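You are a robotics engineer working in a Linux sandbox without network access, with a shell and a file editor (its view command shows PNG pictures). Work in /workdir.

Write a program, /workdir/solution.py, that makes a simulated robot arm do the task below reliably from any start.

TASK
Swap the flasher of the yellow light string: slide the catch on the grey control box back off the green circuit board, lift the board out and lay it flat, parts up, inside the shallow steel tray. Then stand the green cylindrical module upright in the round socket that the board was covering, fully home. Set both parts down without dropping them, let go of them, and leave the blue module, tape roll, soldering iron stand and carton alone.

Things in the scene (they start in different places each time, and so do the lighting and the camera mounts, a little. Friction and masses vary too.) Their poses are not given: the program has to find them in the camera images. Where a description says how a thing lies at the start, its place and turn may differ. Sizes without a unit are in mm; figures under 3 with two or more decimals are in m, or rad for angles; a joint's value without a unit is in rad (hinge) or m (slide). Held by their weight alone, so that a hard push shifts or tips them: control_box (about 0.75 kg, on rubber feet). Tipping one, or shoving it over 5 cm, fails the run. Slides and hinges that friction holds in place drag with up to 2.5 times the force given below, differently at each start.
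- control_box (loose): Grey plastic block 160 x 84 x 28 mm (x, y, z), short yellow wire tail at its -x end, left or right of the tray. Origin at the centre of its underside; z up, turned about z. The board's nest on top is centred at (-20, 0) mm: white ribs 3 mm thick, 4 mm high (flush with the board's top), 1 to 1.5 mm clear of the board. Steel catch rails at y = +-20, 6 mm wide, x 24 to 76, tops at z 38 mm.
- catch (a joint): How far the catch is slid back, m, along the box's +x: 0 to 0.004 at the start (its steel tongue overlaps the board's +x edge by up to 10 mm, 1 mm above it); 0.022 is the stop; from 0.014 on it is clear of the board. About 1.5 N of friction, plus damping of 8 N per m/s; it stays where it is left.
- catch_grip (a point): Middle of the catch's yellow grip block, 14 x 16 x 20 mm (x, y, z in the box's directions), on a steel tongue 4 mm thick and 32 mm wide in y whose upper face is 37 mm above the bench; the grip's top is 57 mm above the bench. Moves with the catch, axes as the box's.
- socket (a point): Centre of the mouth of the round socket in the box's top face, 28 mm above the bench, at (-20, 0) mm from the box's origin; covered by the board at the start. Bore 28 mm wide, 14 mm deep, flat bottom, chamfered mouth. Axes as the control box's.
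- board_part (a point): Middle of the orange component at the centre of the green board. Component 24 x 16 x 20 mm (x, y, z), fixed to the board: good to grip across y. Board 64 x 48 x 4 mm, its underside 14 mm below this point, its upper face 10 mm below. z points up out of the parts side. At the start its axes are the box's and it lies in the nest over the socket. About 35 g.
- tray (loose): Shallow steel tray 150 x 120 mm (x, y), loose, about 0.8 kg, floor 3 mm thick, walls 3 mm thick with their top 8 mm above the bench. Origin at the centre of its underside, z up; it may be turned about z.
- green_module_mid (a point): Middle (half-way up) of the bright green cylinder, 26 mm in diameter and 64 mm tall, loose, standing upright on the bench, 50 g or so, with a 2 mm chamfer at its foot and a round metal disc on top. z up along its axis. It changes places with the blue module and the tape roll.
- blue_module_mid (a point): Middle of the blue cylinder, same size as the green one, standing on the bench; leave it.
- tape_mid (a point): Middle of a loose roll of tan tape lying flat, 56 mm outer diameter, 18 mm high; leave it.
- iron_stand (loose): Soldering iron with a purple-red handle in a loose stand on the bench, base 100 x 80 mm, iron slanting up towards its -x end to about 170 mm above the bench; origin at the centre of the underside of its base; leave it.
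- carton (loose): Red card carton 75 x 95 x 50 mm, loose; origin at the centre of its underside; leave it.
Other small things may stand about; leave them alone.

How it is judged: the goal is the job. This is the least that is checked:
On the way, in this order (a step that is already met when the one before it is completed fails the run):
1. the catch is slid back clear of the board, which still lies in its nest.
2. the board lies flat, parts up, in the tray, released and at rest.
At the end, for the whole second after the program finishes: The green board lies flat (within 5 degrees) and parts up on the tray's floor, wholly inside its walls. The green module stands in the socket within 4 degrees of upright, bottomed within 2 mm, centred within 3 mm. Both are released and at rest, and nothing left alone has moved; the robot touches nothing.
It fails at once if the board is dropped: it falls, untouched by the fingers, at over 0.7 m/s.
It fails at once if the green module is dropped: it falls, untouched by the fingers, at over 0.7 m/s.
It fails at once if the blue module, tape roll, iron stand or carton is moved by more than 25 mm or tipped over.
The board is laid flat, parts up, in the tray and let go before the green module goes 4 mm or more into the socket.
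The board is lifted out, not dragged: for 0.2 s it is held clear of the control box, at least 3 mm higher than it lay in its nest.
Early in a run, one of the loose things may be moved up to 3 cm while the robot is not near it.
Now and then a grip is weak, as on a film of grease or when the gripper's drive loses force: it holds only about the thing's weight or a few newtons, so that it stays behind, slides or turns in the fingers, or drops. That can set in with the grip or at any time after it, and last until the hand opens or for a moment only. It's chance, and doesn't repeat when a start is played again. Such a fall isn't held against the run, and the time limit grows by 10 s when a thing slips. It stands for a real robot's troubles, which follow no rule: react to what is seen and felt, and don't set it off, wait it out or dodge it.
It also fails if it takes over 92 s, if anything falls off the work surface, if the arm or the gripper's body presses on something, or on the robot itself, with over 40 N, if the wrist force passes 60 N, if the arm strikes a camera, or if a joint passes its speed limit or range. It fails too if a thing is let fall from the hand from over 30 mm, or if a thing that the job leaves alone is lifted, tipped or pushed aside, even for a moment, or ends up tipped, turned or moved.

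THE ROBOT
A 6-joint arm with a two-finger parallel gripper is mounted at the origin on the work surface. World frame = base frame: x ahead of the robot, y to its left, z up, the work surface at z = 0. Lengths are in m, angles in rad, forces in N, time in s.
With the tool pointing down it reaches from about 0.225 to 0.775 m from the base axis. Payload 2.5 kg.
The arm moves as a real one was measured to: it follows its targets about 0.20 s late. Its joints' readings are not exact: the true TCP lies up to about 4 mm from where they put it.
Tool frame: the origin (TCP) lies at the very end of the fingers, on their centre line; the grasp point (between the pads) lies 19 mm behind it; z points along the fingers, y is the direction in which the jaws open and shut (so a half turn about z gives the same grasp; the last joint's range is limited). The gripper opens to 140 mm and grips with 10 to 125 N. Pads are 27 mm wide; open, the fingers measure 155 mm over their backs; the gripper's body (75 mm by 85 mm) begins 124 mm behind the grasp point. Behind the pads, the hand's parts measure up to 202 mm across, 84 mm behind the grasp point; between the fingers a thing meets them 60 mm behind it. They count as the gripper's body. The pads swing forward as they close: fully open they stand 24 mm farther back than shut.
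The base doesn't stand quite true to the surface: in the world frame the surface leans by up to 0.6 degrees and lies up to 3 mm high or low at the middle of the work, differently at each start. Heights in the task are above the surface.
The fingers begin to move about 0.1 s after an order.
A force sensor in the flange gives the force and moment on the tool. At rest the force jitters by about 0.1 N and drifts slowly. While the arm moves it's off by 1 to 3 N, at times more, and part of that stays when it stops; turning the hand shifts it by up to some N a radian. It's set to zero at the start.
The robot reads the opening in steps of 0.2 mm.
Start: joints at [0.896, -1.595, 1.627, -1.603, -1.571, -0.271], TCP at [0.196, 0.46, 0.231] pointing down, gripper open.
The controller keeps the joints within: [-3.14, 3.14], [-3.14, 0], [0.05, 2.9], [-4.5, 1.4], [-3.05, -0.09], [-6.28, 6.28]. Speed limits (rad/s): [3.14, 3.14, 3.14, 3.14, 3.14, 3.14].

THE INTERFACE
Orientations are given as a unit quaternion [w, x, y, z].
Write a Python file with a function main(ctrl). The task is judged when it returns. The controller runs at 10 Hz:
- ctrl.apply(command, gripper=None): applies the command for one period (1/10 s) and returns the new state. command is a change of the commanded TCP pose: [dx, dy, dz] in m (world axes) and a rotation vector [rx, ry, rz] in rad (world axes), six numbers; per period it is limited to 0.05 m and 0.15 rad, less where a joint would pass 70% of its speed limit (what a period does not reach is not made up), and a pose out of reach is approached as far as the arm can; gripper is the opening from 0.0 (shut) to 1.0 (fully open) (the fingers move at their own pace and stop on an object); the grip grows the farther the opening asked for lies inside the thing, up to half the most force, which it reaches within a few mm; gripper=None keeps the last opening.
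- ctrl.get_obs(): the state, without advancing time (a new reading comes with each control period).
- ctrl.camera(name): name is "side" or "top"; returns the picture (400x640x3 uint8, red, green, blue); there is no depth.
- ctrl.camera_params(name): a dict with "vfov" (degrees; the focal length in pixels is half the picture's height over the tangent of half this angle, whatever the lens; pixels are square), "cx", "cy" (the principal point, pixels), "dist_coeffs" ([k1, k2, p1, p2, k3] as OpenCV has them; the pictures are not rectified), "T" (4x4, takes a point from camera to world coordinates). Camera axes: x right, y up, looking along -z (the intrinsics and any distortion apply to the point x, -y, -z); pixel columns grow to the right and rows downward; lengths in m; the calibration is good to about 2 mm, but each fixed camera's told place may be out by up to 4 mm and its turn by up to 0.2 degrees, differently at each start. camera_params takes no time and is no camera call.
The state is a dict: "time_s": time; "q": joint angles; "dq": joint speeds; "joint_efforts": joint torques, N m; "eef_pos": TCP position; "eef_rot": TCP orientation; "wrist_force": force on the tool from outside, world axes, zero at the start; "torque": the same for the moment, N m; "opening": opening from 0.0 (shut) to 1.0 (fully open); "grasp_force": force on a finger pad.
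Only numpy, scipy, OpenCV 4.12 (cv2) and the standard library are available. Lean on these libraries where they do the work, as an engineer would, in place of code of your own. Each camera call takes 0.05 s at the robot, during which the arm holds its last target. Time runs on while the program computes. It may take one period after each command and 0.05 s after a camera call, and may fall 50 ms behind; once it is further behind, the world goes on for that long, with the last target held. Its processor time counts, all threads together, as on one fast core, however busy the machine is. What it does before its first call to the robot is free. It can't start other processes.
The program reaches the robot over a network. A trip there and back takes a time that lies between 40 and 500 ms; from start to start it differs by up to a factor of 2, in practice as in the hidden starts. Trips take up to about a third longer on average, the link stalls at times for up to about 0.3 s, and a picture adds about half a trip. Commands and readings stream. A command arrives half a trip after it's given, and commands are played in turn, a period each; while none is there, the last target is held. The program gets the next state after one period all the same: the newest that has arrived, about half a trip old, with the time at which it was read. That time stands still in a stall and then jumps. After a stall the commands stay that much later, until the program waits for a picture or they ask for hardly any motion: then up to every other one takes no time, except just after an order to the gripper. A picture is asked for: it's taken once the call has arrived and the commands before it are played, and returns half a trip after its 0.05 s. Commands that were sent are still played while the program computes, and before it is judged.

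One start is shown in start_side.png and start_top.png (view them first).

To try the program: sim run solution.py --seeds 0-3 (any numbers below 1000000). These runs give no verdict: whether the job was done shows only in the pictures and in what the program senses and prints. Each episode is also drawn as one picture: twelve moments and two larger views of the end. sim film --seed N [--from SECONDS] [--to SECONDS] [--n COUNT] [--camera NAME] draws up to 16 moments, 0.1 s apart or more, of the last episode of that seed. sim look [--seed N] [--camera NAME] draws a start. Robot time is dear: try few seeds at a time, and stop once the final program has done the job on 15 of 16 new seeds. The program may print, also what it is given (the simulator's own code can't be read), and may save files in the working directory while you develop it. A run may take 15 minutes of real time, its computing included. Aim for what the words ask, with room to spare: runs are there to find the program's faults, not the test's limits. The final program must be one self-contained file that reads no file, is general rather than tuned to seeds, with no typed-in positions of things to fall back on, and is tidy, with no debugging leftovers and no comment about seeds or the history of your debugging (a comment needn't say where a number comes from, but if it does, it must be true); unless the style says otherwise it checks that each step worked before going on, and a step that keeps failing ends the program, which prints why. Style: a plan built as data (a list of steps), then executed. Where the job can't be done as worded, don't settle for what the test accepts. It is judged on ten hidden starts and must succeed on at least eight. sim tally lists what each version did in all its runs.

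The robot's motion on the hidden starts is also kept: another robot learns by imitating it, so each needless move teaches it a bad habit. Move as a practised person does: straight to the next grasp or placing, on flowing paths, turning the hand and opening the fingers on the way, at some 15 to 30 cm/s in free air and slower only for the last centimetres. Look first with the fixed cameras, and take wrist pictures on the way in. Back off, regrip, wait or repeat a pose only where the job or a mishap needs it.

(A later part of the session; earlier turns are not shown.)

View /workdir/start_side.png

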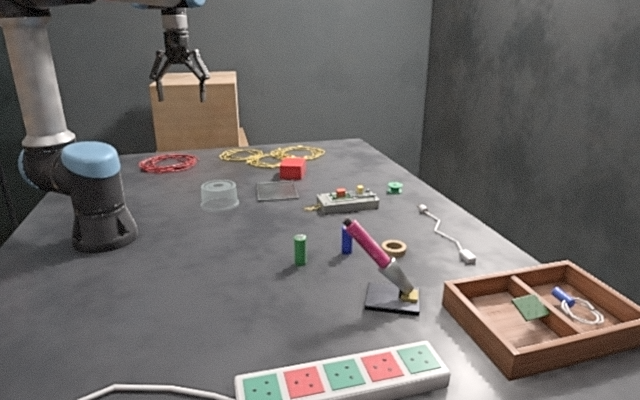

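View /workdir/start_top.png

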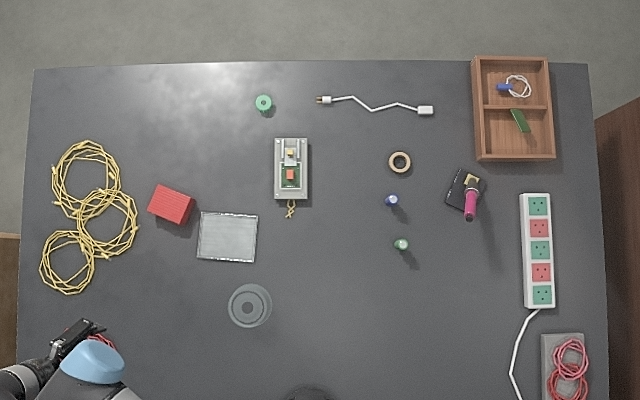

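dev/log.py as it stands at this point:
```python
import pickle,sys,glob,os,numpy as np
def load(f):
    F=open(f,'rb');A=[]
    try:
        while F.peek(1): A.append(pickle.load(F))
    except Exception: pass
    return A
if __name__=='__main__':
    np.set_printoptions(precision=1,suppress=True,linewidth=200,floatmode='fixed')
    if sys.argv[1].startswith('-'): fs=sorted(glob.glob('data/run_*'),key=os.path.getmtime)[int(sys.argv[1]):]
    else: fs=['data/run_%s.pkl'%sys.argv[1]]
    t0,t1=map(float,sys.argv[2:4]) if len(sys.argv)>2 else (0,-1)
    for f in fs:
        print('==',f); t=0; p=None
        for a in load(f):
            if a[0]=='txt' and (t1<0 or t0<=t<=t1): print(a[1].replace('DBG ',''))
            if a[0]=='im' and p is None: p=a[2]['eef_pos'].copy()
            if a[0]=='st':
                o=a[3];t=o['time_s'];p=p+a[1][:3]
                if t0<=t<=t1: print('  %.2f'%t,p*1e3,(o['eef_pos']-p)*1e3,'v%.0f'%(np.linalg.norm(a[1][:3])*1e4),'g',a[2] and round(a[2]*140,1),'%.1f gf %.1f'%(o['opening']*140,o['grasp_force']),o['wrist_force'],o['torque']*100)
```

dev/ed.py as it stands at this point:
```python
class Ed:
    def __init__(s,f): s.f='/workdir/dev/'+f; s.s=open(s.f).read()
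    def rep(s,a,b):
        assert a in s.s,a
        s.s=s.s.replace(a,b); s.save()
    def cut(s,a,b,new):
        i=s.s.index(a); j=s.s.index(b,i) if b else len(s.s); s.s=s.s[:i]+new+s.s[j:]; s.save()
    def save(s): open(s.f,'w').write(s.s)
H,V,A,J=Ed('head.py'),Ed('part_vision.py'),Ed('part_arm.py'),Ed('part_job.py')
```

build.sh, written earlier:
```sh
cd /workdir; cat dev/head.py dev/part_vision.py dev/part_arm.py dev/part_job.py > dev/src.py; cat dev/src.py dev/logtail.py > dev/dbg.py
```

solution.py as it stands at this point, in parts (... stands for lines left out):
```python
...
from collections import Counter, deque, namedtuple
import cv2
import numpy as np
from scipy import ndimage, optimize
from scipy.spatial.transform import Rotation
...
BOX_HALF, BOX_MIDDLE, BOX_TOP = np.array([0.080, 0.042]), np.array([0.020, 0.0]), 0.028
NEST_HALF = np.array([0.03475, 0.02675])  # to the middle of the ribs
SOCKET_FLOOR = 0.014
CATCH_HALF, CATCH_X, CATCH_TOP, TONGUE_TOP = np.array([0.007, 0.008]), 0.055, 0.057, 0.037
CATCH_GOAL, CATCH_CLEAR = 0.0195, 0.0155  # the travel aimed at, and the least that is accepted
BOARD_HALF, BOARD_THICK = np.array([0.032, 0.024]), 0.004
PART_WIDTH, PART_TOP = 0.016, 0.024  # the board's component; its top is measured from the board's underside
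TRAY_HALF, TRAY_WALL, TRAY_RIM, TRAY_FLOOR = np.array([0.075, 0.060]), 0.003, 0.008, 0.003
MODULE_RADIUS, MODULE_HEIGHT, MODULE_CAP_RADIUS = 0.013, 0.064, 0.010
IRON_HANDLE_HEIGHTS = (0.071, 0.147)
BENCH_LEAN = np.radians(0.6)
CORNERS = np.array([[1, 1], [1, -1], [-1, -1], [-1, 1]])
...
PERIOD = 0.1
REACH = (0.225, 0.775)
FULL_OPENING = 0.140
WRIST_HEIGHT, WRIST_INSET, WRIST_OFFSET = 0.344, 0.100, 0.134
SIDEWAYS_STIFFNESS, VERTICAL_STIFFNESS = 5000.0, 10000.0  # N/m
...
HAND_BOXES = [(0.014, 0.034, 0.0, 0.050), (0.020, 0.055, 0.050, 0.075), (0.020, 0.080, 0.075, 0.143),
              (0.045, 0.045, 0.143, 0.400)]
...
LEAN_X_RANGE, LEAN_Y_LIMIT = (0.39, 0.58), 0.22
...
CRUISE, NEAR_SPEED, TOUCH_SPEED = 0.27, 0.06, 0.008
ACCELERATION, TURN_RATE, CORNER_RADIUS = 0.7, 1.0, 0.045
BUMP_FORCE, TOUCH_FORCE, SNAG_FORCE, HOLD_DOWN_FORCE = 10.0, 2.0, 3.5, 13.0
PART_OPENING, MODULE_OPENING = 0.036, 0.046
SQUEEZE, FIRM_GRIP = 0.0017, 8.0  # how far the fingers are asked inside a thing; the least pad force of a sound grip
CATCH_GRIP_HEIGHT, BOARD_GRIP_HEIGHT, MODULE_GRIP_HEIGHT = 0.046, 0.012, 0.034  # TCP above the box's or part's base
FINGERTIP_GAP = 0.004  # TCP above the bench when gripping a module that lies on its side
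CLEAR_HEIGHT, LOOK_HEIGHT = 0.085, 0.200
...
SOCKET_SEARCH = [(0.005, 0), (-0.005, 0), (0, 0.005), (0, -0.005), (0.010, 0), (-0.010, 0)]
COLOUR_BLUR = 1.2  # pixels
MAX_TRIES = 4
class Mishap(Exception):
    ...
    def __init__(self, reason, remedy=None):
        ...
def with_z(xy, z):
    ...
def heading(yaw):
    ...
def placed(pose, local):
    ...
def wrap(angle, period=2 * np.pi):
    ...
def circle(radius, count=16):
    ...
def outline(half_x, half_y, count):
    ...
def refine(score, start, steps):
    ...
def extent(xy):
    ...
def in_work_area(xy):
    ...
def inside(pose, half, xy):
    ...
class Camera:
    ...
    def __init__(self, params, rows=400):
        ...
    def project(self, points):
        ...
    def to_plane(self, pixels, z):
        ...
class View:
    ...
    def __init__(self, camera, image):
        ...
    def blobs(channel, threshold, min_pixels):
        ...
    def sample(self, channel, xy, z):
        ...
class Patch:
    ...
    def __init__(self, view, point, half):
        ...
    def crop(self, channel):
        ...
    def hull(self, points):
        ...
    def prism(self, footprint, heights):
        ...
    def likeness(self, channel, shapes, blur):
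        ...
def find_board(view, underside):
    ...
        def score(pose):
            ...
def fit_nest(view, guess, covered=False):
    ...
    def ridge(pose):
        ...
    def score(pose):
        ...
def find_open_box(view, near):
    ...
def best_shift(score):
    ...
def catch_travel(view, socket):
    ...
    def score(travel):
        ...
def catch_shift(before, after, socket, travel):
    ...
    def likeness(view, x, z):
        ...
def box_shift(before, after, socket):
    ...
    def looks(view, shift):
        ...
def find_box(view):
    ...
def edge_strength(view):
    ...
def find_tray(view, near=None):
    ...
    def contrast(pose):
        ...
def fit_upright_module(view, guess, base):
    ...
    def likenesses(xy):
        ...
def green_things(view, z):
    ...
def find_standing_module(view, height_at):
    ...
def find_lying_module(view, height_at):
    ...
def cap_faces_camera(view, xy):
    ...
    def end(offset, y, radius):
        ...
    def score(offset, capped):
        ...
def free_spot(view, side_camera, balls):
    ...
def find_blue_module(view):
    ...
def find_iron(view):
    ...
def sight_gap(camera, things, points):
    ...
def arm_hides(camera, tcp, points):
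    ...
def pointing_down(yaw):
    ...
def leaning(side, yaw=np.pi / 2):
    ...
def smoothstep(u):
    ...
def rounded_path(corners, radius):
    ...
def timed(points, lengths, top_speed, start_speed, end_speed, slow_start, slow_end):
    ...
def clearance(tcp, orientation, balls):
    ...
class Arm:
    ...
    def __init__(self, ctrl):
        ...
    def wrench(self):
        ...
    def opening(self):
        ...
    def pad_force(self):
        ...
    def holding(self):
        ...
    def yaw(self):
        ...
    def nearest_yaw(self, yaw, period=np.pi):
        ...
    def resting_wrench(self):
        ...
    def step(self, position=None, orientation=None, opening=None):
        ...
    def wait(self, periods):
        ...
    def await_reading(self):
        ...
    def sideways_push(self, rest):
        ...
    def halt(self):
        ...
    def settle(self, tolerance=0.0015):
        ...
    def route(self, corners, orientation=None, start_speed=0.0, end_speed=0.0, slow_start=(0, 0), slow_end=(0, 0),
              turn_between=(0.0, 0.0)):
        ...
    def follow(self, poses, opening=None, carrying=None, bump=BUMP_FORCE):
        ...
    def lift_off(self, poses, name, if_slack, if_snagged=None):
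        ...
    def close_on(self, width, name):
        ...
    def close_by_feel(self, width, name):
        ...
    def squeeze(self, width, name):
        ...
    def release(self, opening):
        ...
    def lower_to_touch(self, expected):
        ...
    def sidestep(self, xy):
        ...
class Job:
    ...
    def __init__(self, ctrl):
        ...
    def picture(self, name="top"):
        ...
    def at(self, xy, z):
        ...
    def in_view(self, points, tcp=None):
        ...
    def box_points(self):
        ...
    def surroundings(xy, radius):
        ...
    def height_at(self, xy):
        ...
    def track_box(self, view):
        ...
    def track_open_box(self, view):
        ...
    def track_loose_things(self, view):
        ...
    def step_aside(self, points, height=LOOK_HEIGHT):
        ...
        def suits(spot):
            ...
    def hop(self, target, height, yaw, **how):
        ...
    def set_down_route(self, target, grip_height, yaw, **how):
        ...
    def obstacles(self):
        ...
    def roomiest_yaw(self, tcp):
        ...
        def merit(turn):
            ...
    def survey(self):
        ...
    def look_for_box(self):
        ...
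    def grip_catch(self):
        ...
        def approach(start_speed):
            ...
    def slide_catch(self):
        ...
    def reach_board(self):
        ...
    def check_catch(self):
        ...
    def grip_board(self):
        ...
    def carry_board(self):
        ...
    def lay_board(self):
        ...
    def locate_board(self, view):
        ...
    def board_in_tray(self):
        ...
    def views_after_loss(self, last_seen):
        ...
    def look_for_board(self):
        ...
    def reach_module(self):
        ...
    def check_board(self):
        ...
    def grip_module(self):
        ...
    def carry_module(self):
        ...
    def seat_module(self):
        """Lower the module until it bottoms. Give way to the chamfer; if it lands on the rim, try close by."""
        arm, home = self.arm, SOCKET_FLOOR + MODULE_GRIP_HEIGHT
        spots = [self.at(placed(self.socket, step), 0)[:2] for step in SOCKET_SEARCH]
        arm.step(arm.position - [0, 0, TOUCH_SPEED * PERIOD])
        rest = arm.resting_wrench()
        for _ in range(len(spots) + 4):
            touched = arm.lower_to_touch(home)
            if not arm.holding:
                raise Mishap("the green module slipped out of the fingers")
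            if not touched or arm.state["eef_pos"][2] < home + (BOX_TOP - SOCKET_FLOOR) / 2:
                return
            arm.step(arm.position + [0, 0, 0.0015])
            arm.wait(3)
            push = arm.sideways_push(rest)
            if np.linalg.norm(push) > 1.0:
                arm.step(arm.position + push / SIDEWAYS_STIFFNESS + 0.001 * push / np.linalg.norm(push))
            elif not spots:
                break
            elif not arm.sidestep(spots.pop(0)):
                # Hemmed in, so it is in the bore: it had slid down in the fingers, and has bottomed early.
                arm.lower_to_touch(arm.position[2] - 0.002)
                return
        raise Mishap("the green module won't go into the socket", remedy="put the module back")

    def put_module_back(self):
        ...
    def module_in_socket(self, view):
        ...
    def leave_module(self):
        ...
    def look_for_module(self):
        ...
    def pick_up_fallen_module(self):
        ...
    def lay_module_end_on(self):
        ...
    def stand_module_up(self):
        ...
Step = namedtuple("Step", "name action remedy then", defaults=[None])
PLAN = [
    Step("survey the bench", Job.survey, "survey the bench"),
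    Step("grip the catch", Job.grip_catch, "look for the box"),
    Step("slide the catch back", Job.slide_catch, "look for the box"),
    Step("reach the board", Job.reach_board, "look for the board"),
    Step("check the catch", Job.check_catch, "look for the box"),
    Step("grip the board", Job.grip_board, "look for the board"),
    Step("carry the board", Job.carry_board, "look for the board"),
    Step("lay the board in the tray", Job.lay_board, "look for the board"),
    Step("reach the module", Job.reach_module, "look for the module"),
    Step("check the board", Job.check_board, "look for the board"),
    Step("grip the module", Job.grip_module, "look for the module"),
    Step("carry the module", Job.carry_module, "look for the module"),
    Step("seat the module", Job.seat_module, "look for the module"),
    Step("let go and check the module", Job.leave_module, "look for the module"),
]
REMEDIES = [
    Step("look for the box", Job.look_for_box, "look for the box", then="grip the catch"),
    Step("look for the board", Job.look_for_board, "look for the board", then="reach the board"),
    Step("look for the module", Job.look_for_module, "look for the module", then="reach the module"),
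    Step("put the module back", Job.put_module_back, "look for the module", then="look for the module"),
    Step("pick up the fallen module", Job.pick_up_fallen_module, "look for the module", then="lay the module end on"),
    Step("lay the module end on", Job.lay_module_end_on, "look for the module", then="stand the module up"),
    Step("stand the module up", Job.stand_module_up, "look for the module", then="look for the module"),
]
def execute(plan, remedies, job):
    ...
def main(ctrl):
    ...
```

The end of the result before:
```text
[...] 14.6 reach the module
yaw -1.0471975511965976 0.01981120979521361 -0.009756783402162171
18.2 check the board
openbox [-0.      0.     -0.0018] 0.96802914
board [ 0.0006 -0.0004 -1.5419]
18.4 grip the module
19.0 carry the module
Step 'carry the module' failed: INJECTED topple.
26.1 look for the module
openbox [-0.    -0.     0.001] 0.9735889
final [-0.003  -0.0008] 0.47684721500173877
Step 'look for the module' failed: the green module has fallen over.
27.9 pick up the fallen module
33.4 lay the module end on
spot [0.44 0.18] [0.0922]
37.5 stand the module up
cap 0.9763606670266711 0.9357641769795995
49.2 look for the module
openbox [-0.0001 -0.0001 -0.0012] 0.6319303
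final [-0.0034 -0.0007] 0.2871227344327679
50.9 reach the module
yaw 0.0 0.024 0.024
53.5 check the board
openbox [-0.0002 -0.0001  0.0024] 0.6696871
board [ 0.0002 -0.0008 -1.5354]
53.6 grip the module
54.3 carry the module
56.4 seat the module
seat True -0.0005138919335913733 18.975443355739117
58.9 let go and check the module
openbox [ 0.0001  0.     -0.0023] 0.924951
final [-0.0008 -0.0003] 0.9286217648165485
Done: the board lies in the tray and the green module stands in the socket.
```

```bash
cd /workdir; (cat dev/src.py dev/inj.py; echo "_once(Job,'carry the module',shifted([-.012,.012]))"; cat dev/logtail.py) > dev/inj1.py
(cat dev/src.py dev/inj.py; echo "_once(Job,'carry the module',topple(-1,1.2))"; cat dev/logtail.py) > dev/inj2.py
sim run dev/inj1.py --seeds 12-12; sim run dev/inj2.py --seeds 4-4; python3 dev/log.py -2 | grep -v -E '^(feel|standing|bore|t=)' | awk '/==/{p=0;print} /carry the module/{p=1} p'
```

```text
seed 12: ran (38.08 s, 0.44 s of it while the program computed)
  peaks (forces smoothed over 0.04 s; joint_speed as a share of its limit): {'wrist_N': 31.05, 'joint_speed': 0.41}
  printed:
    /workdir/data/run_4134242.pkl
    Step 'let go and check the module' failed: the green module doesn't stand in the socket.
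    Done: the board lies in the tray and the green module stands in the socket.
seed 12 drawn, picture: /workdir/pics/film_25_12.png
1 run
seed 4: ran (61.38 s, 0.61 s of it while the program computed)
  peaks (forces smoothed over 0.04 s; joint_speed as a share of its limit): {'wrist_N': 39.47, 'joint_speed': 0.36}
  printed:
    /workdir/data/run_4095891.pkl
    Step 'carry the module' failed: INJECTED topple.
    Step 'look for the module' failed: the green module has fallen over.
    Done: the board lies in the tray and the green module stands in the socket.
seed 4 drawn, picture: /workdir/pics/film_26_4.png
1 run
== data/run_4134242.pkl
15.4 carry the module
18.6 seat the module
seat True 0.011633990465664844 17.995228171348572
push [-0.0147 -0.0759  0.    ] [ 0.2634  0.1453 -0.1634 -0.0261  0.0051  0.0003]
seat True 0.011622461281307186 18.10019887983799
push [-0.0015 -0.0879  0.    ] [ 0.0429  0.0009  0.0092 -0.0303  0.0005  0.0055]
seat True 0.011507335417893408 18.061021640896797
push [-0.0452 -0.1148  0.    ] [ 0.1963 -0.0682 -0.5952 -0.0395  0.0155 -0.0107]
25.7 let go and check the module
openbox [ 0.0092 -0.0135 -0.0135] 0.8230764
final [-0.0022  0.0012] 0.46889947983953517
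Step 'let go and check the module' failed: the green module doesn't stand in the socket.
27.4 look for the module
openbox [-0.0001  0.     -0.0004] 0.8209009
final [-0.002  0.001] 0.46525693922025396
28.5 reach the module
yaw 0.0 0.024 0.024
29.9 check the board
board [-0.0012  0.0013  0.0186]
30.3 grip the module
31.0 carry the module
32.4 seat the module
seat True 4.508043695077013e-05 17.604271061718464
34.8 let go and check the module
openbox [-0.0001  0.      0.0017] 0.91284764
final [-0.     -0.0002] 0.9630913306380302
Done: the board lies in the tray and the green module stands in the socket.
== data/run_4095891.pkl
17.5 carry the module
Step 'carry the module' failed: INJECTED topple.
26.6 look for the module
openbox [ 0.0001 -0.0002 -0.0009] 0.90136635
final [0.0018 0.0008] 0.4214389488640522
Step 'look for the module' failed: the green module has fallen over.
28.2 pick up the fallen module
33.0 lay the module end on
spot [ 0.4  -0.03] [0.1551]
36.6 stand the module up
cap 0.9639232123325426 0.949728631952862
48.0 look for the module
openbox [-0.0001  0.0001  0.0034] 0.94893515
final [0.0021 0.001 ] 0.40446957811135337
49.7 reach the module
yaw 0.0 0.024 0.024
52.4 check the board
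openbox [ 0.0003 -0.     -0.0022] 0.9137808
board [ 0.002  -0.0006 -0.026 ]
52.5 grip the module
53.2 carry the module
55.4 seat the module
seat True -5.9340865518196784e-05 19.1155526926741
58.0 let go and check the module
openbox [-0.0004  0.      0.0018] 0.94892895
final [ 0.0006 -0.0002] 0.9648610323684725
Done: the board lies in the tray and the green module stands in the socket.
```

```bash
cd /workdir/dev; python3 - <<'E'
from ed import *
J.cut("            elif not spots:","        raise Mishap(\"the green module won't",'''                continue
            if not spots:
                break
            spot = spots.pop(0)
            if not arm.sidestep(spot) and not arm.sidestep(2 * arm.position[:2] - spot):
                # Hemmed in both ways, so it is in the bore: it had slid down in the fingers, and has bottomed early.
                arm.lower_to_touch(arm.position[2] - 0.002)
                return
''')
E
cd ..; sh dev/build.sh; (cat dev/src.py dev/inj.py; echo "_once(Job,'carry the module',shifted([-.012,.012]))"; cat dev/logtail.py) > dev/inj1.py
(cat dev/src.py dev/inj.py; echo "_once(Job,'carry the module',topple(-1,1.1))"; cat dev/logtail.py) > dev/inj2.py
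sim run dev/inj1.py --seeds 12-12; sim run dev/inj2.py --seeds 4-4; python3 dev/log.py -2 | grep -v -E '^(feel|standing|bore|t=|push)' | awk '/==/{p=0;print} /carry the module/{p=1} p'
```

```text
seed 12: ran (79.0 s, 0.6 s of it while the program computed)
  peaks (forces smoothed over 0.04 s; joint_speed as a share of its limit): {'wrist_N': 38.23, 'joint_speed': 0.41}
  printed:
    /workdir/data/run_4134242.pkl
    Step 'seat the module' failed: the green module won't go into the socket.
    Step 'seat the module' failed: the green module won't go into the socket.
    Done: the board lies in the tray and the green module stands in the socket.
seed 12 drawn, picture: /workdir/pics/film_27_12.png
1 run
seed 4: ran (61.73 s, 0.46 s of it while the program computed)
  peaks (forces smoothed over 0.04 s; joint_speed as a share of its limit): {'wrist_N': 35.34, 'joint_speed': 0.36}
  printed:
    /workdir/data/run_4095891.pkl
    Step 'carry the module' failed: INJECTED topple.
    Step 'look for the module' failed: the green module has fallen over.
    Done: the board lies in the tray and the green module stands in the socket.
seed 4 drawn, picture: /workdir/pics/film_28_4.png
1 run
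== data/run_4134242.pkl
15.5 carry the module
18.7 seat the module
seat True 0.011634223839712944 18.05778533220291
seat True 0.011596693677561803 18.139417804777622
seat True 0.011501385593879233 18.05599171668291
seat True 0.01143218525972791 18.057073317468166
seat True 0.011645020064667541 17.76374079287052
seat True 0.011626890350264749 18.132319450378418
seat True 0.011506077469061862 17.917750999331474
Step 'seat the module' failed: the green module won't go into the socket.
33.8 put the module back
yaw 0.0 0.024 0.024
38.5 look for the module
openbox [ 0.009  -0.0136 -0.0101] 0.93722236
final [0.0004 0.0015] 0.3788473349884043
40.6 reach the module
yaw 0.0 0.024 0.024
42.0 check the board
openbox [ 0.      0.0001 -0.0013] 0.9268961
board [-0.0016  0.0017  0.0113]
42.2 grip the module
43.0 carry the module
46.1 seat the module
seat True 0.00841151575281611 17.110967561602592
seat True 0.01159486509039756 17.74576261639595
seat True 0.011349437365096762 18.093133941292763
seat True 0.011583178575608713 18.147446997463703
seat True 0.011413287564559303 18.173840269446373
seat True 0.011874885113308614 17.782544419169426
seat True 0.011448855003856645 18.09107668697834
Step 'seat the module' failed: the green module won't go into the socket.
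60.4 put the module back
yaw 0.0 0.024 0.024
65.1 look for the module
openbox [ 0.0019 -0.0005  0.0013] 0.9387197
final [0.0008 0.0018] 0.34874163701762767
67.0 reach the module
yaw 0.0 0.024 0.024
68.5 check the board
openbox [ 0.      0.0001 -0.0007] 0.92931515
board [-0.0016  0.0015  0.0172]
68.6 grip the module
69.5 carry the module
72.6 seat the module
seat True -0.0027966837735229136 20.427665855313535
75.7 let go and check the module
openbox [-0.     -0.     -0.0011] 0.9194587
final [ 0.0005 -0.0004] 0.9671449054325384
Done: the board lies in the tray and the green module stands in the socket.
== data/run_4095891.pkl
17.8 carry the module
Step 'carry the module' failed: INJECTED topple.
26.7 look for the module
openbox [ 0.0001 -0.      0.0024] 0.8757367
final [0.0002 0.0001] 0.3812325725019534
Step 'look for the module' failed: the green module has fallen over.
28.3 pick up the fallen module
33.0 lay the module end on
spot [ 0.4  -0.03] [0.1551]
36.8 stand the module up
cap 0.8939935165498587 0.9729761722070345
48.5 look for the module
openbox [-0.0002  0.      0.002 ] 0.9356551
final [0.0007 0.0007] 0.39624901028633164
50.2 reach the module
yaw 0.0 0.024 0.024
52.9 check the board
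openbox [ 0.0004 -0.0001 -0.0026] 0.8788796
board [ 0.0019 -0.0006 -0.0196]
53.0 grip the module
53.7 carry the module
55.9 seat the module
seat True -2.3763020585196304e-05 18.94212344661355
58.5 let go and check the module
openbox [-0.0005  0.      0.0012] 0.94083923
final [ 0.0009 -0.0003] 0.9626167443848769
Done: the board lies in the tray and the green module stands in the socket.
```

```bash
cd /workdir; python3 dev/log.py 4134242 46 53.5 | cut -c1-125;  python3 dev/log.py 4134242 73 74.5 | cut -c1-125; python3 dev/log.py 4134242 | grep -E "^(t=|offset|box|push)"
```

```text
== data/run_4134242.pkl
  46.07 [451.8 286.9  70.1] [-0.0 -0.2  7.1] v24 g None 24.9 gf 17.1 [ 1.1  2.0 -0.8] [-7.8  2.0  2.4]
46.1 seat the module
  46.16 [451.8 286.9  69.3] [-0.0 -0.1  4.8] v8 g None 24.9 gf 17.1 [ 0.8  1.8 -0.7] [-7.3  1.0  2.0]
  46.27 [451.8 286.9  68.1] [-0.0 -0.0  3.4] v12 g None 24.9 gf 17.1 [ 0.8  2.0 -0.2] [-9.1  2.4  3.2]
  46.37 [451.8 286.9  66.9] [-0.0 -0.0  3.0] v12 g None 24.9 gf 17.1 [ 0.7  2.3 -0.2] [-9.1  0.9  3.3]
  46.47 [451.8 286.9  65.7] [-0.0 -0.0  2.9] v12 g None 24.9 gf 17.1 [ 0.7  2.5 -0.1] [-9.3  1.7  3.4]
  46.56 [451.8 286.9  64.5] [-0.1  0.0  2.9] v12 g None 24.9 gf 17.1 [ 0.7  2.4 -0.2] [-7.9  0.9  2.3]
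  46.66 [451.8 286.9  63.3] [-0.1 -0.0  2.9] v12 g None 24.9 gf 17.1 [0.9 2.0 0.0] [-8.6  0.3  3.5]
  46.75 [451.8 286.9  62.1] [-0.0 -0.0  3.0] v12 g None 24.9 gf 17.1 [ 0.8  2.3 -0.4] [-8.0  0.9  1.7]
  46.75 [451.8 286.9  60.9] [-0.0 -0.0  4.2] v12 g None 24.9 gf 17.1 [ 0.8  2.3 -0.4] [-8.0  0.9  1.7]
  46.96 [451.8 286.9  60.9] [-0.1 -0.0  1.9] v0 g None 24.9 gf 17.1 [ 0.8  2.1 -0.3] [-8.9  2.3  3.0]
  47.06 [451.8 286.9  59.7] [-0.0 -0.0  2.6] v12 g None 24.9 gf 17.1 [ 0.8  2.1 -0.4] [-9.3  2.7  2.5]
  47.09 [451.8 286.9  58.5] [-0.1 -0.0  3.6] v12 g None 24.9 gf 17.1 [ 0.9  2.3 -0.3] [-10.8   2.4   2.3]
  47.26 [451.8 286.9  58.5] [-0.0 -0.0  2.0] v0 g None 24.9 gf 17.1 [ 0.9  2.5 -0.6] [-11.1   2.0   2.6]
  47.36 [451.8 286.9  57.3] [-0.1 -0.0  2.2] v12 g None 24.9 gf 17.1 [ 1.0  2.2 -0.5] [-8.4  2.7  2.3]
  47.46 [451.8 286.9  56.1] [-0.1  0.0  2.7] v12 g None 24.9 gf 17.2 [-0.0  2.6  1.0] [-2.3 28.0  2.2]
  47.56 [451.8 286.9  54.9] [-0.2  0.2  3.1] v12 g None 24.9 gf 17.4 [-1.9  2.6  3.3] [  9.8 102.1   0.7]
  47.67 [451.8 286.9  57.9] [-0.5  0.2 -1.1] v30 g None 24.9 gf 17.2 [-2.6  3.0  0.8] [ 25.9 120.0   1.0]
  47.74 [451.8 286.9  57.9] [-0.5  0.2 -1.9] v0 g None 24.9 gf 17.2 [-2.2  3.0  0.1] [ 29.7 116.8   2.1]
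  47.86 [451.8 286.9  57.9] [-0.6  0.1 -1.5] v0 g None 24.9 gf 17.1 [-2.2  3.0 -0.9] [ 26.8 107.8   1.4]
seat True 0.00841151575281611 17.110967561602592
  47.96 [451.8 286.9  59.4] [-0.6  0.1 -2.3] v15 g None 24.9 gf 17.1 [-2.0  2.9 -1.1] [ 22.8 105.7   1.5]
  48.07 [451.8 286.9  59.4] [-0.5  0.1 -1.8] v0 g None 24.9 gf 17.1 [-1.5  3.1 -0.9] [20.2 96.0  1.4]
  48.16 [451.8 286.9  59.4] [-0.3  0.1 -1.1] v0 g None 24.9 gf 17.2 [-0.3  2.4  0.3] [ 3.3 49.4  1.2]
  48.26 [451.8 286.9  59.4] [-0.1  0.0 -0.4] v0 g None 24.9 gf 17.2 [0.3 2.4 0.1] [-5.6 17.4  2.7]
push [-0.4547  0.0507  0.    ] [-0.5695  0.461   0.9177  0.0174  0.1564  0.007 ]
  48.37 [453.0 286.5  59.4] [-1.2  0.4 -0.2] v13 g None 24.9 gf 17.2 [ 0.6  2.3 -0.5] [-7.6  6.5  2.3]
  48.46 [454.2 286.1  59.4] [-2.4  0.7 -0.1] v13 g None 24.9 gf 17.2 [ 0.7  2.1 -0.5] [-9.8  7.5  2.6]
  48.56 [455.4 285.8  59.4] [-3.2  0.9 -0.1] v13 g None 24.9 gf 17.2 [-0.5  2.5  0.2] [-0.6 43.8  2.4]
  48.66 [456.6 285.4  59.4] [-3.8  1.1 -0.2] v13 g None 24.9 gf 17.4 [-3.6  3.2  2.0] [ 19.8 154.5   0.7]
  48.76 [451.8 286.9  59.4] [ 1.9 -0.5 -0.1] v50 g None 24.9 gf 17.4 [-3.5  3.2  2.7] [ 29.3 165.7   0.9]
  48.87 [451.8 286.9  59.4] [ 2.9 -0.8 -0.1] v0 g None 24.9 gf 17.4 [-3.0  3.2  2.3] [ 31.9 146.6   2.7]
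  48.92 [451.8 286.9  59.4] [ 2.5 -0.6 -0.1] v0 g None 24.9 gf 17.3 [-1.4  3.1  1.0] [21.7 80.5  3.0]
  49.06 [451.8 286.9  59.4] [ 1.0 -0.3 -0.0] v0 g None 24.9 gf 17.2 [ 0.8  2.0 -0.4] [-8.6  4.9  2.2]
  49.16 [450.6 287.2  59.4] [ 1.5 -0.5 -0.1] v13 g None 24.9 gf 17.2 [ 1.0  2.2 -0.3] [-9.0  4.0  1.5]
  49.27 [449.4 287.6  59.4] [ 2.4 -0.8 -0.0] v13 g None 24.9 gf 17.2 [ 1.1  2.2 -0.4] [-10.3   1.5   2.1]
  49.36 [448.2 288.0  59.4] [ 3.0 -1.0 -0.1] v13 g None 24.9 gf 17.2 [ 1.2  2.5 -0.5] [-11.1   2.8   1.1]
  49.42 [447.0 288.3  59.4] [ 3.6 -1.1 -0.0] v13 g None 24.9 gf 17.2 [ 1.3  2.4 -0.2] [-11.0   2.9   1.9]
  49.42 [447.0 288.3  59.4] [ 3.6 -1.1 -0.0] v0 g None 24.9 gf 17.2 [ 1.3  2.4 -0.2] [-11.0   2.9   1.9]
  49.66 [447.0 288.3  59.4] [ 1.3 -0.4  0.1] v0 g None 24.9 gf 17.3 [2.6 1.8 1.4] [-28.0 -48.0   2.5]
  49.76 [447.0 288.3  58.2] [ 0.8 -0.1  1.5] v12 g None 24.9 gf 17.5 [1.6 1.9 3.5] [-23.8 -20.8   2.2]
  49.86 [447.0 288.3  59.6] [ 0.5 -0.0  0.2] v13 g None 24.9 gf 17.5 [1.9 1.9 3.5] [-21.8 -25.6   2.2]
  49.97 [447.0 288.3  59.6] [ 0.5 -0.0 -0.0] v0 g None 24.9 gf 17.8 [1.3 1.2 7.6] [-42.9  -5.8   2.4]
  50.07 [447.0 288.3  59.6] [0.5 0.0 0.0] v0 g None 24.9 gf 17.7 [1.1 1.2 6.1] [-40.5  -6.1   1.8]
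seat True 0.01159486509039756 17.74576261639595
  50.16 [447.0 288.3  61.1] [ 0.4  0.0 -1.3] v15 g None 24.9 gf 17.5 [1.9 1.5 4.0] [-29.1 -27.4   2.5]
  50.26 [447.0 288.3  61.1] [ 0.4  0.1 -1.2] v0 g None 24.9 gf 17.5 [1.8 2.1 2.6] [-15.8 -19.5   2.1]
  50.36 [447.0 288.3  61.1] [ 0.1  0.0 -1.1] v0 g None 24.9 gf 17.2 [ 1.1  2.3 -0.6] [-9.9  3.6  1.6]
  50.46 [447.0 288.3  61.1] [-0.1 -0.0 -0.5] v0 g None 24.9 gf 17.2 [ 1.0  2.3 -0.5] [-10.6   1.8   2.2]
push [-0.0009 -0.0948  0.    ] [ 0.151   0.3411  0.3159 -0.0326  0.0003  0.0023]
  50.46 [447.0 288.3  61.1] [-0.1 -0.0 -0.5] v0 g None 24.9 gf 17.2 [ 1.0  2.3 -0.5] [-10.6   1.8   2.2]
  50.66 [447.0 288.3  61.1] [-0.0 -0.0 -0.1] v0 g None 24.9 gf 17.2 [ 0.8  2.2 -0.5] [-10.7   2.5   2.6]
  50.76 [447.0 288.3  61.1] [-0.0 -0.0 -0.1] v0 g None 24.9 gf 17.2 [ 0.8  2.1 -0.6] [-10.0   2.9   2.2]
  50.87 [447.0 288.3  59.9] [-0.1 -0.0  1.1] v12 g None 24.9 gf 17.2 [ 0.8  2.2 -0.7] [-10.6   2.1   3.5]
  50.96 [447.0 288.3  58.7] [-0.0  0.1  2.2] v12 g None 24.9 gf 17.2 [ 1.2  2.3 -0.4] [-10.3   2.6   2.1]
  51.06 [447.0 288.3  57.5] [-0.0  0.0  2.7] v12 g None 24.9 gf 17.2 [ 1.0  1.9 -0.5] [-10.2   1.8   3.3]
  51.16 [447.0 288.3  56.3] [0.3 0.0 3.3] v12 g None 24.9 gf 18.1 [-0.8  0.5 10.4] [-68.0  76.6   2.8]
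  51.25 [447.0 288.3  59.4] [ 0.6  0.0 -0.3] v32 g None 24.9 gf 19.0 [-2.6 -1.0 19.8] [-127.5  140.3    5.0]
  51.36 [447.0 288.3  59.4] [ 0.9 -0.0 -0.5] v0 g None 24.9 gf 19.0 [-1.8 -0.9 19.4] [-128.6  117.0    5.2]
  51.46 [447.0 288.3  59.4] [ 0.6  0.0 -0.1] v0 g None 24.9 gf 18.1 [-0.0  0.6  9.1] [-77.6  49.6   3.8]
seat True 0.011349437365096762 18.093133941292763
  51.56 [447.0 288.3  60.9] [ 0.4 -0.0 -1.4] v15 g None 24.9 gf 17.7 [0.9 1.2 4.9] [-50.0   5.0   3.0]
  51.67 [447.0 288.3  60.9] [ 0.2  0.0 -1.1] v0 g None 24.9 gf 17.3 [ 1.2  2.2 -0.1] [-9.6  1.3  2.1]
  51.77 [447.0 288.3  60.9] [-0.0 -0.0 -0.7] v0 g None 24.9 gf 17.3 [ 0.7  2.2 -0.5] [-8.8  2.6  1.7]
  51.86 [447.0 288.3  60.9] [-0.0 -0.0 -0.3] v0 g None 24.9 gf 17.3 [ 0.9  2.2 -0.2] [-9.0  3.0  2.9]
push [-0.0351 -0.0471  0.    ] [ 0.0947  0.2118  0.6458 -0.0162  0.0121  0.0095]
  51.96 [448.3 289.0  60.9] [-1.3 -0.7 -0.2] v14 g None 24.9 gf 17.3 [ 0.9  2.3 -0.2] [-8.8  3.9  1.7]
  52.06 [449.5 289.6  60.9] [-2.4 -1.2 -0.1] v14 g None 24.9 gf 17.3 [ 0.8  2.3 -0.7] [-11.7   4.0   2.6]
  52.16 [450.8 290.3  60.9] [-2.9 -1.5 -0.1] v14 g None 24.9 gf 17.3 [ 0.8  2.3 -0.4] [-11.1   3.7   2.6]
  52.27 [452.0 291.0  60.9] [-3.0 -1.6 -0.0] v14 g None 24.9 gf 17.3 [ 0.7  2.1 -0.6] [-9.0  2.7  3.1]
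  52.36 [453.3 291.6  60.9] [-3.2 -1.6 -0.0] v14 g None 24.9 gf 17.3 [ 0.6  2.2 -0.7] [-8.9  3.4  2.4]
  52.46 [453.3 291.6  60.9] [-2.0 -1.0 -0.0] v0 g None 24.9 gf 17.3 [ 0.6  2.0 -0.5] [-8.9  1.8  3.1]
  52.57 [453.3 291.6  60.9] [-0.8 -0.4 -0.1] v0 g None 24.9 gf 17.3 [ 0.6  2.3 -0.5] [-8.7  0.1  2.6]
  52.66 [453.3 291.6  59.7] [-0.4 -0.2  1.2] v12 g None 24.9 gf 17.3 [ 0.7  2.2 -0.4] [-9.5  1.4  2.8]
  52.76 [453.3 291.6  58.5] [-0.2 -0.1  2.2] v12 g None 24.9 gf 17.3 [ 0.7  2.2 -0.4] [-10.6   1.6   2.9]
  52.86 [453.3 291.6  57.3] [-0.1 -0.0  2.7] v12 g None 24.9 gf 17.3 [ 1.0  2.4 -0.4] [-10.2   2.6   2.2]
  52.96 [453.3 291.6  56.1] [0.3 0.1 3.4] v12 g None 24.9 gf 18.4 [-1.9  0.6 12.8] [-56.6  96.1   3.4]
  53.06 [453.3 291.6  59.4] [ 0.8  0.2 -0.2] v33 g None 24.9 gf 19.4 [-4.7 -1.6 25.2] [-103.8  192.5    3.1]
  53.16 [453.3 291.6  59.4] [ 1.0  0.3 -0.2] v0 g None 24.9 gf 19.3 [-4.2 -0.1 23.6] [-76.4 168.3   3.4]
  53.26 [453.3 291.6  59.4] [0.7 0.3 0.2] v0 g None 24.9 gf 18.1 [-0.5  2.0 10.2] [-4.4 36.0  3.0]
seat True 0.011583178575608713 18.147446997463703
  53.36 [453.3 291.6  60.9] [ 0.6  0.3 -1.2] v15 g None 24.9 gf 17.7 [1.3 2.7 5.4] [ 25.2 -28.4   1.7]
  53.46 [453.3 291.6  60.9] [ 0.3  0.2 -1.0] v0 g None 24.9 gf 17.4 [1.3 2.4 1.1] [ -1.7 -10.9   2.3]
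== data/run_4134242.pkl
  73.10 [453.7 286.4  64.5] [-0.1 -0.0  5.0] v12 g None 24.9 gf 17.1 [ 0.5  2.4 -0.4] [-9.5  2.7  2.7]
  73.19 [453.7 286.4  63.3] [-0.0 -0.0  5.0] v12 g None 24.9 gf 17.1 [ 0.4  2.5 -0.3] [-9.4  2.2  2.5]
  73.29 [453.7 286.4  62.1] [-0.1 -0.0  5.0] v12 g None 24.9 gf 17.1 [ 0.9  2.4 -0.7] [-9.8  2.3  2.2]
  73.39 [453.7 286.4  60.9] [-0.0 -0.0  5.0] v12 g None 24.9 gf 17.1 [ 0.6  2.4 -0.8] [-9.7  0.9  3.1]
  73.49 [453.7 286.4  59.7] [-0.0 -0.0  5.0] v12 g None 24.9 gf 17.1 [ 0.8  2.3 -0.4] [-9.3  1.7  2.8]
  73.60 [453.7 286.4  58.5] [-0.1 -0.0  4.8] v12 g None 24.9 gf 17.1 [ 1.0  2.2 -0.2] [-8.9  0.1  3.5]
  73.69 [453.7 286.4  57.3] [-0.1 -0.0  5.0] v12 g None 24.9 gf 17.1 [ 0.5  2.2 -0.3] [-9.2 -0.2  3.3]
  73.79 [453.7 286.4  56.1] [-0.1  0.0  5.0] v12 g None 24.9 gf 17.1 [ 0.8  2.3 -0.1] [-7.0  1.1  3.2]
  73.89 [453.7 286.4  54.9] [-0.0 -0.0  5.0] v12 g None 24.9 gf 17.1 [ 1.1  2.2 -0.2] [-7.5  2.0  2.4]
  73.99 [453.7 286.4  53.7] [-0.1  0.0  5.0] v12 g None 24.9 gf 17.2 [-0.0  2.1  0.9] [-1.2 38.2  1.1]
  74.09 [453.7 286.4  52.9] [-0.3  0.1  4.6] v8 g None 24.9 gf 17.1 [-1.8  2.8  0.1] [ 20.2 110.4   0.3]
  74.19 [453.7 286.4  52.1] [-0.5  0.1  4.0] v8 g None 24.9 gf 17.2 [-2.3  2.5  0.5] [ 21.8 114.8   1.2]
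  74.30 [453.7 286.4  51.3] [-0.5  0.2  3.5] v8 g None 24.9 gf 17.2 [-2.4  3.0  0.6] [ 22.5 118.7   1.2]
  74.40 [453.7 286.4  50.5] [-0.6  0.1  3.2] v8 g None 24.9 gf 17.2 [-2.2  3.5  0.5] [ 21.9 120.5   1.0]
  74.50 [453.7 286.4  49.7] [-0.5  0.1  3.1] v8 g None 24.9 gf 17.2 [-2.6  3.3  0.8] [ 22.0 122.0   2.3]
box [0.451  0.2855 5.9988] 0.0004375
t=0.2 tray [0.549  0.0098 2.3467] 1.0 module [ 0.4884 -0.2005  0.    ] True
box [0.451  0.2854 5.999 ] 0.0003125
offset [0. 0.]
box_shift 0.0 0.98
t=7.6 tray [0.5691 0.0184 2.3448] 1.0 module [ 0.4884 -0.2005  0.    ] True
t=12.3 tray [0.5681 0.0161 2.3591] 0.35 module None False
push [-0.0306 -0.1367  0.    ] [ 0.1367  0.124  -0.5389 -0.047   0.0105  0.0116]
push [ 0.0088 -0.1203  0.    ] [-0.2386 -0.0498 -0.4109 -0.0414 -0.003   0.0123]
push [-0.0383 -0.1032  0.    ] [-0.0031 -0.0572 -0.3895 -0.0355  0.0132  0.0047]
push [ 0.6829 -0.284   0.    ] [ 0.7328 -0.3332 -0.5297 -0.0977 -0.2349  0.0096]
push [-0.0078 -0.0704  0.    ] [-0.1595 -0.0389 -0.3075 -0.0242  0.0027 -0.0012]
push [ 0.0026 -0.1417  0.    ] [-0.319   0.1058 -0.7753 -0.0487 -0.0009  0.028 ]
push [ 0.6202 -0.2744  0.    ] [ 0.8452 -0.3171 -0.876  -0.0944 -0.2133  0.0062]
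t=40.6 tray [0.5692 0.0185 2.3448] 1.0 module [ 0.4891 -0.1995  0.    ] True
push [-0.4547  0.0507  0.    ] [-0.5695  0.461   0.9177  0.0174  0.1564  0.007 ]
push [-0.0009 -0.0948  0.    ] [ 0.151   0.3411  0.3159 -0.0326  0.0003  0.0023]
push [-0.0351 -0.0471  0.    ] [ 0.0947  0.2118  0.6458 -0.0162  0.0121  0.0095]
push [-0.0068 -0.067   0.    ] [-0.1673  0.0477  0.3399 -0.023   0.0023  0.0151]
push [-0.0126 -0.0495  0.    ] [ 0.1412  0.2466  0.2547 -0.017   0.0044 -0.0012]
push [-0.0239 -0.0971  0.    ] [ 0.1497  0.1672  0.195  -0.0334  0.0082  0.0124]
push [-0.0202 -0.0858  0.    ] [-0.0681  0.3173  0.403  -0.0295  0.007   0.0042]
t=67.0 tray [0.5692 0.0184 2.3448] 1.0 module [ 0.4885 -0.1995  0.    ] True
```

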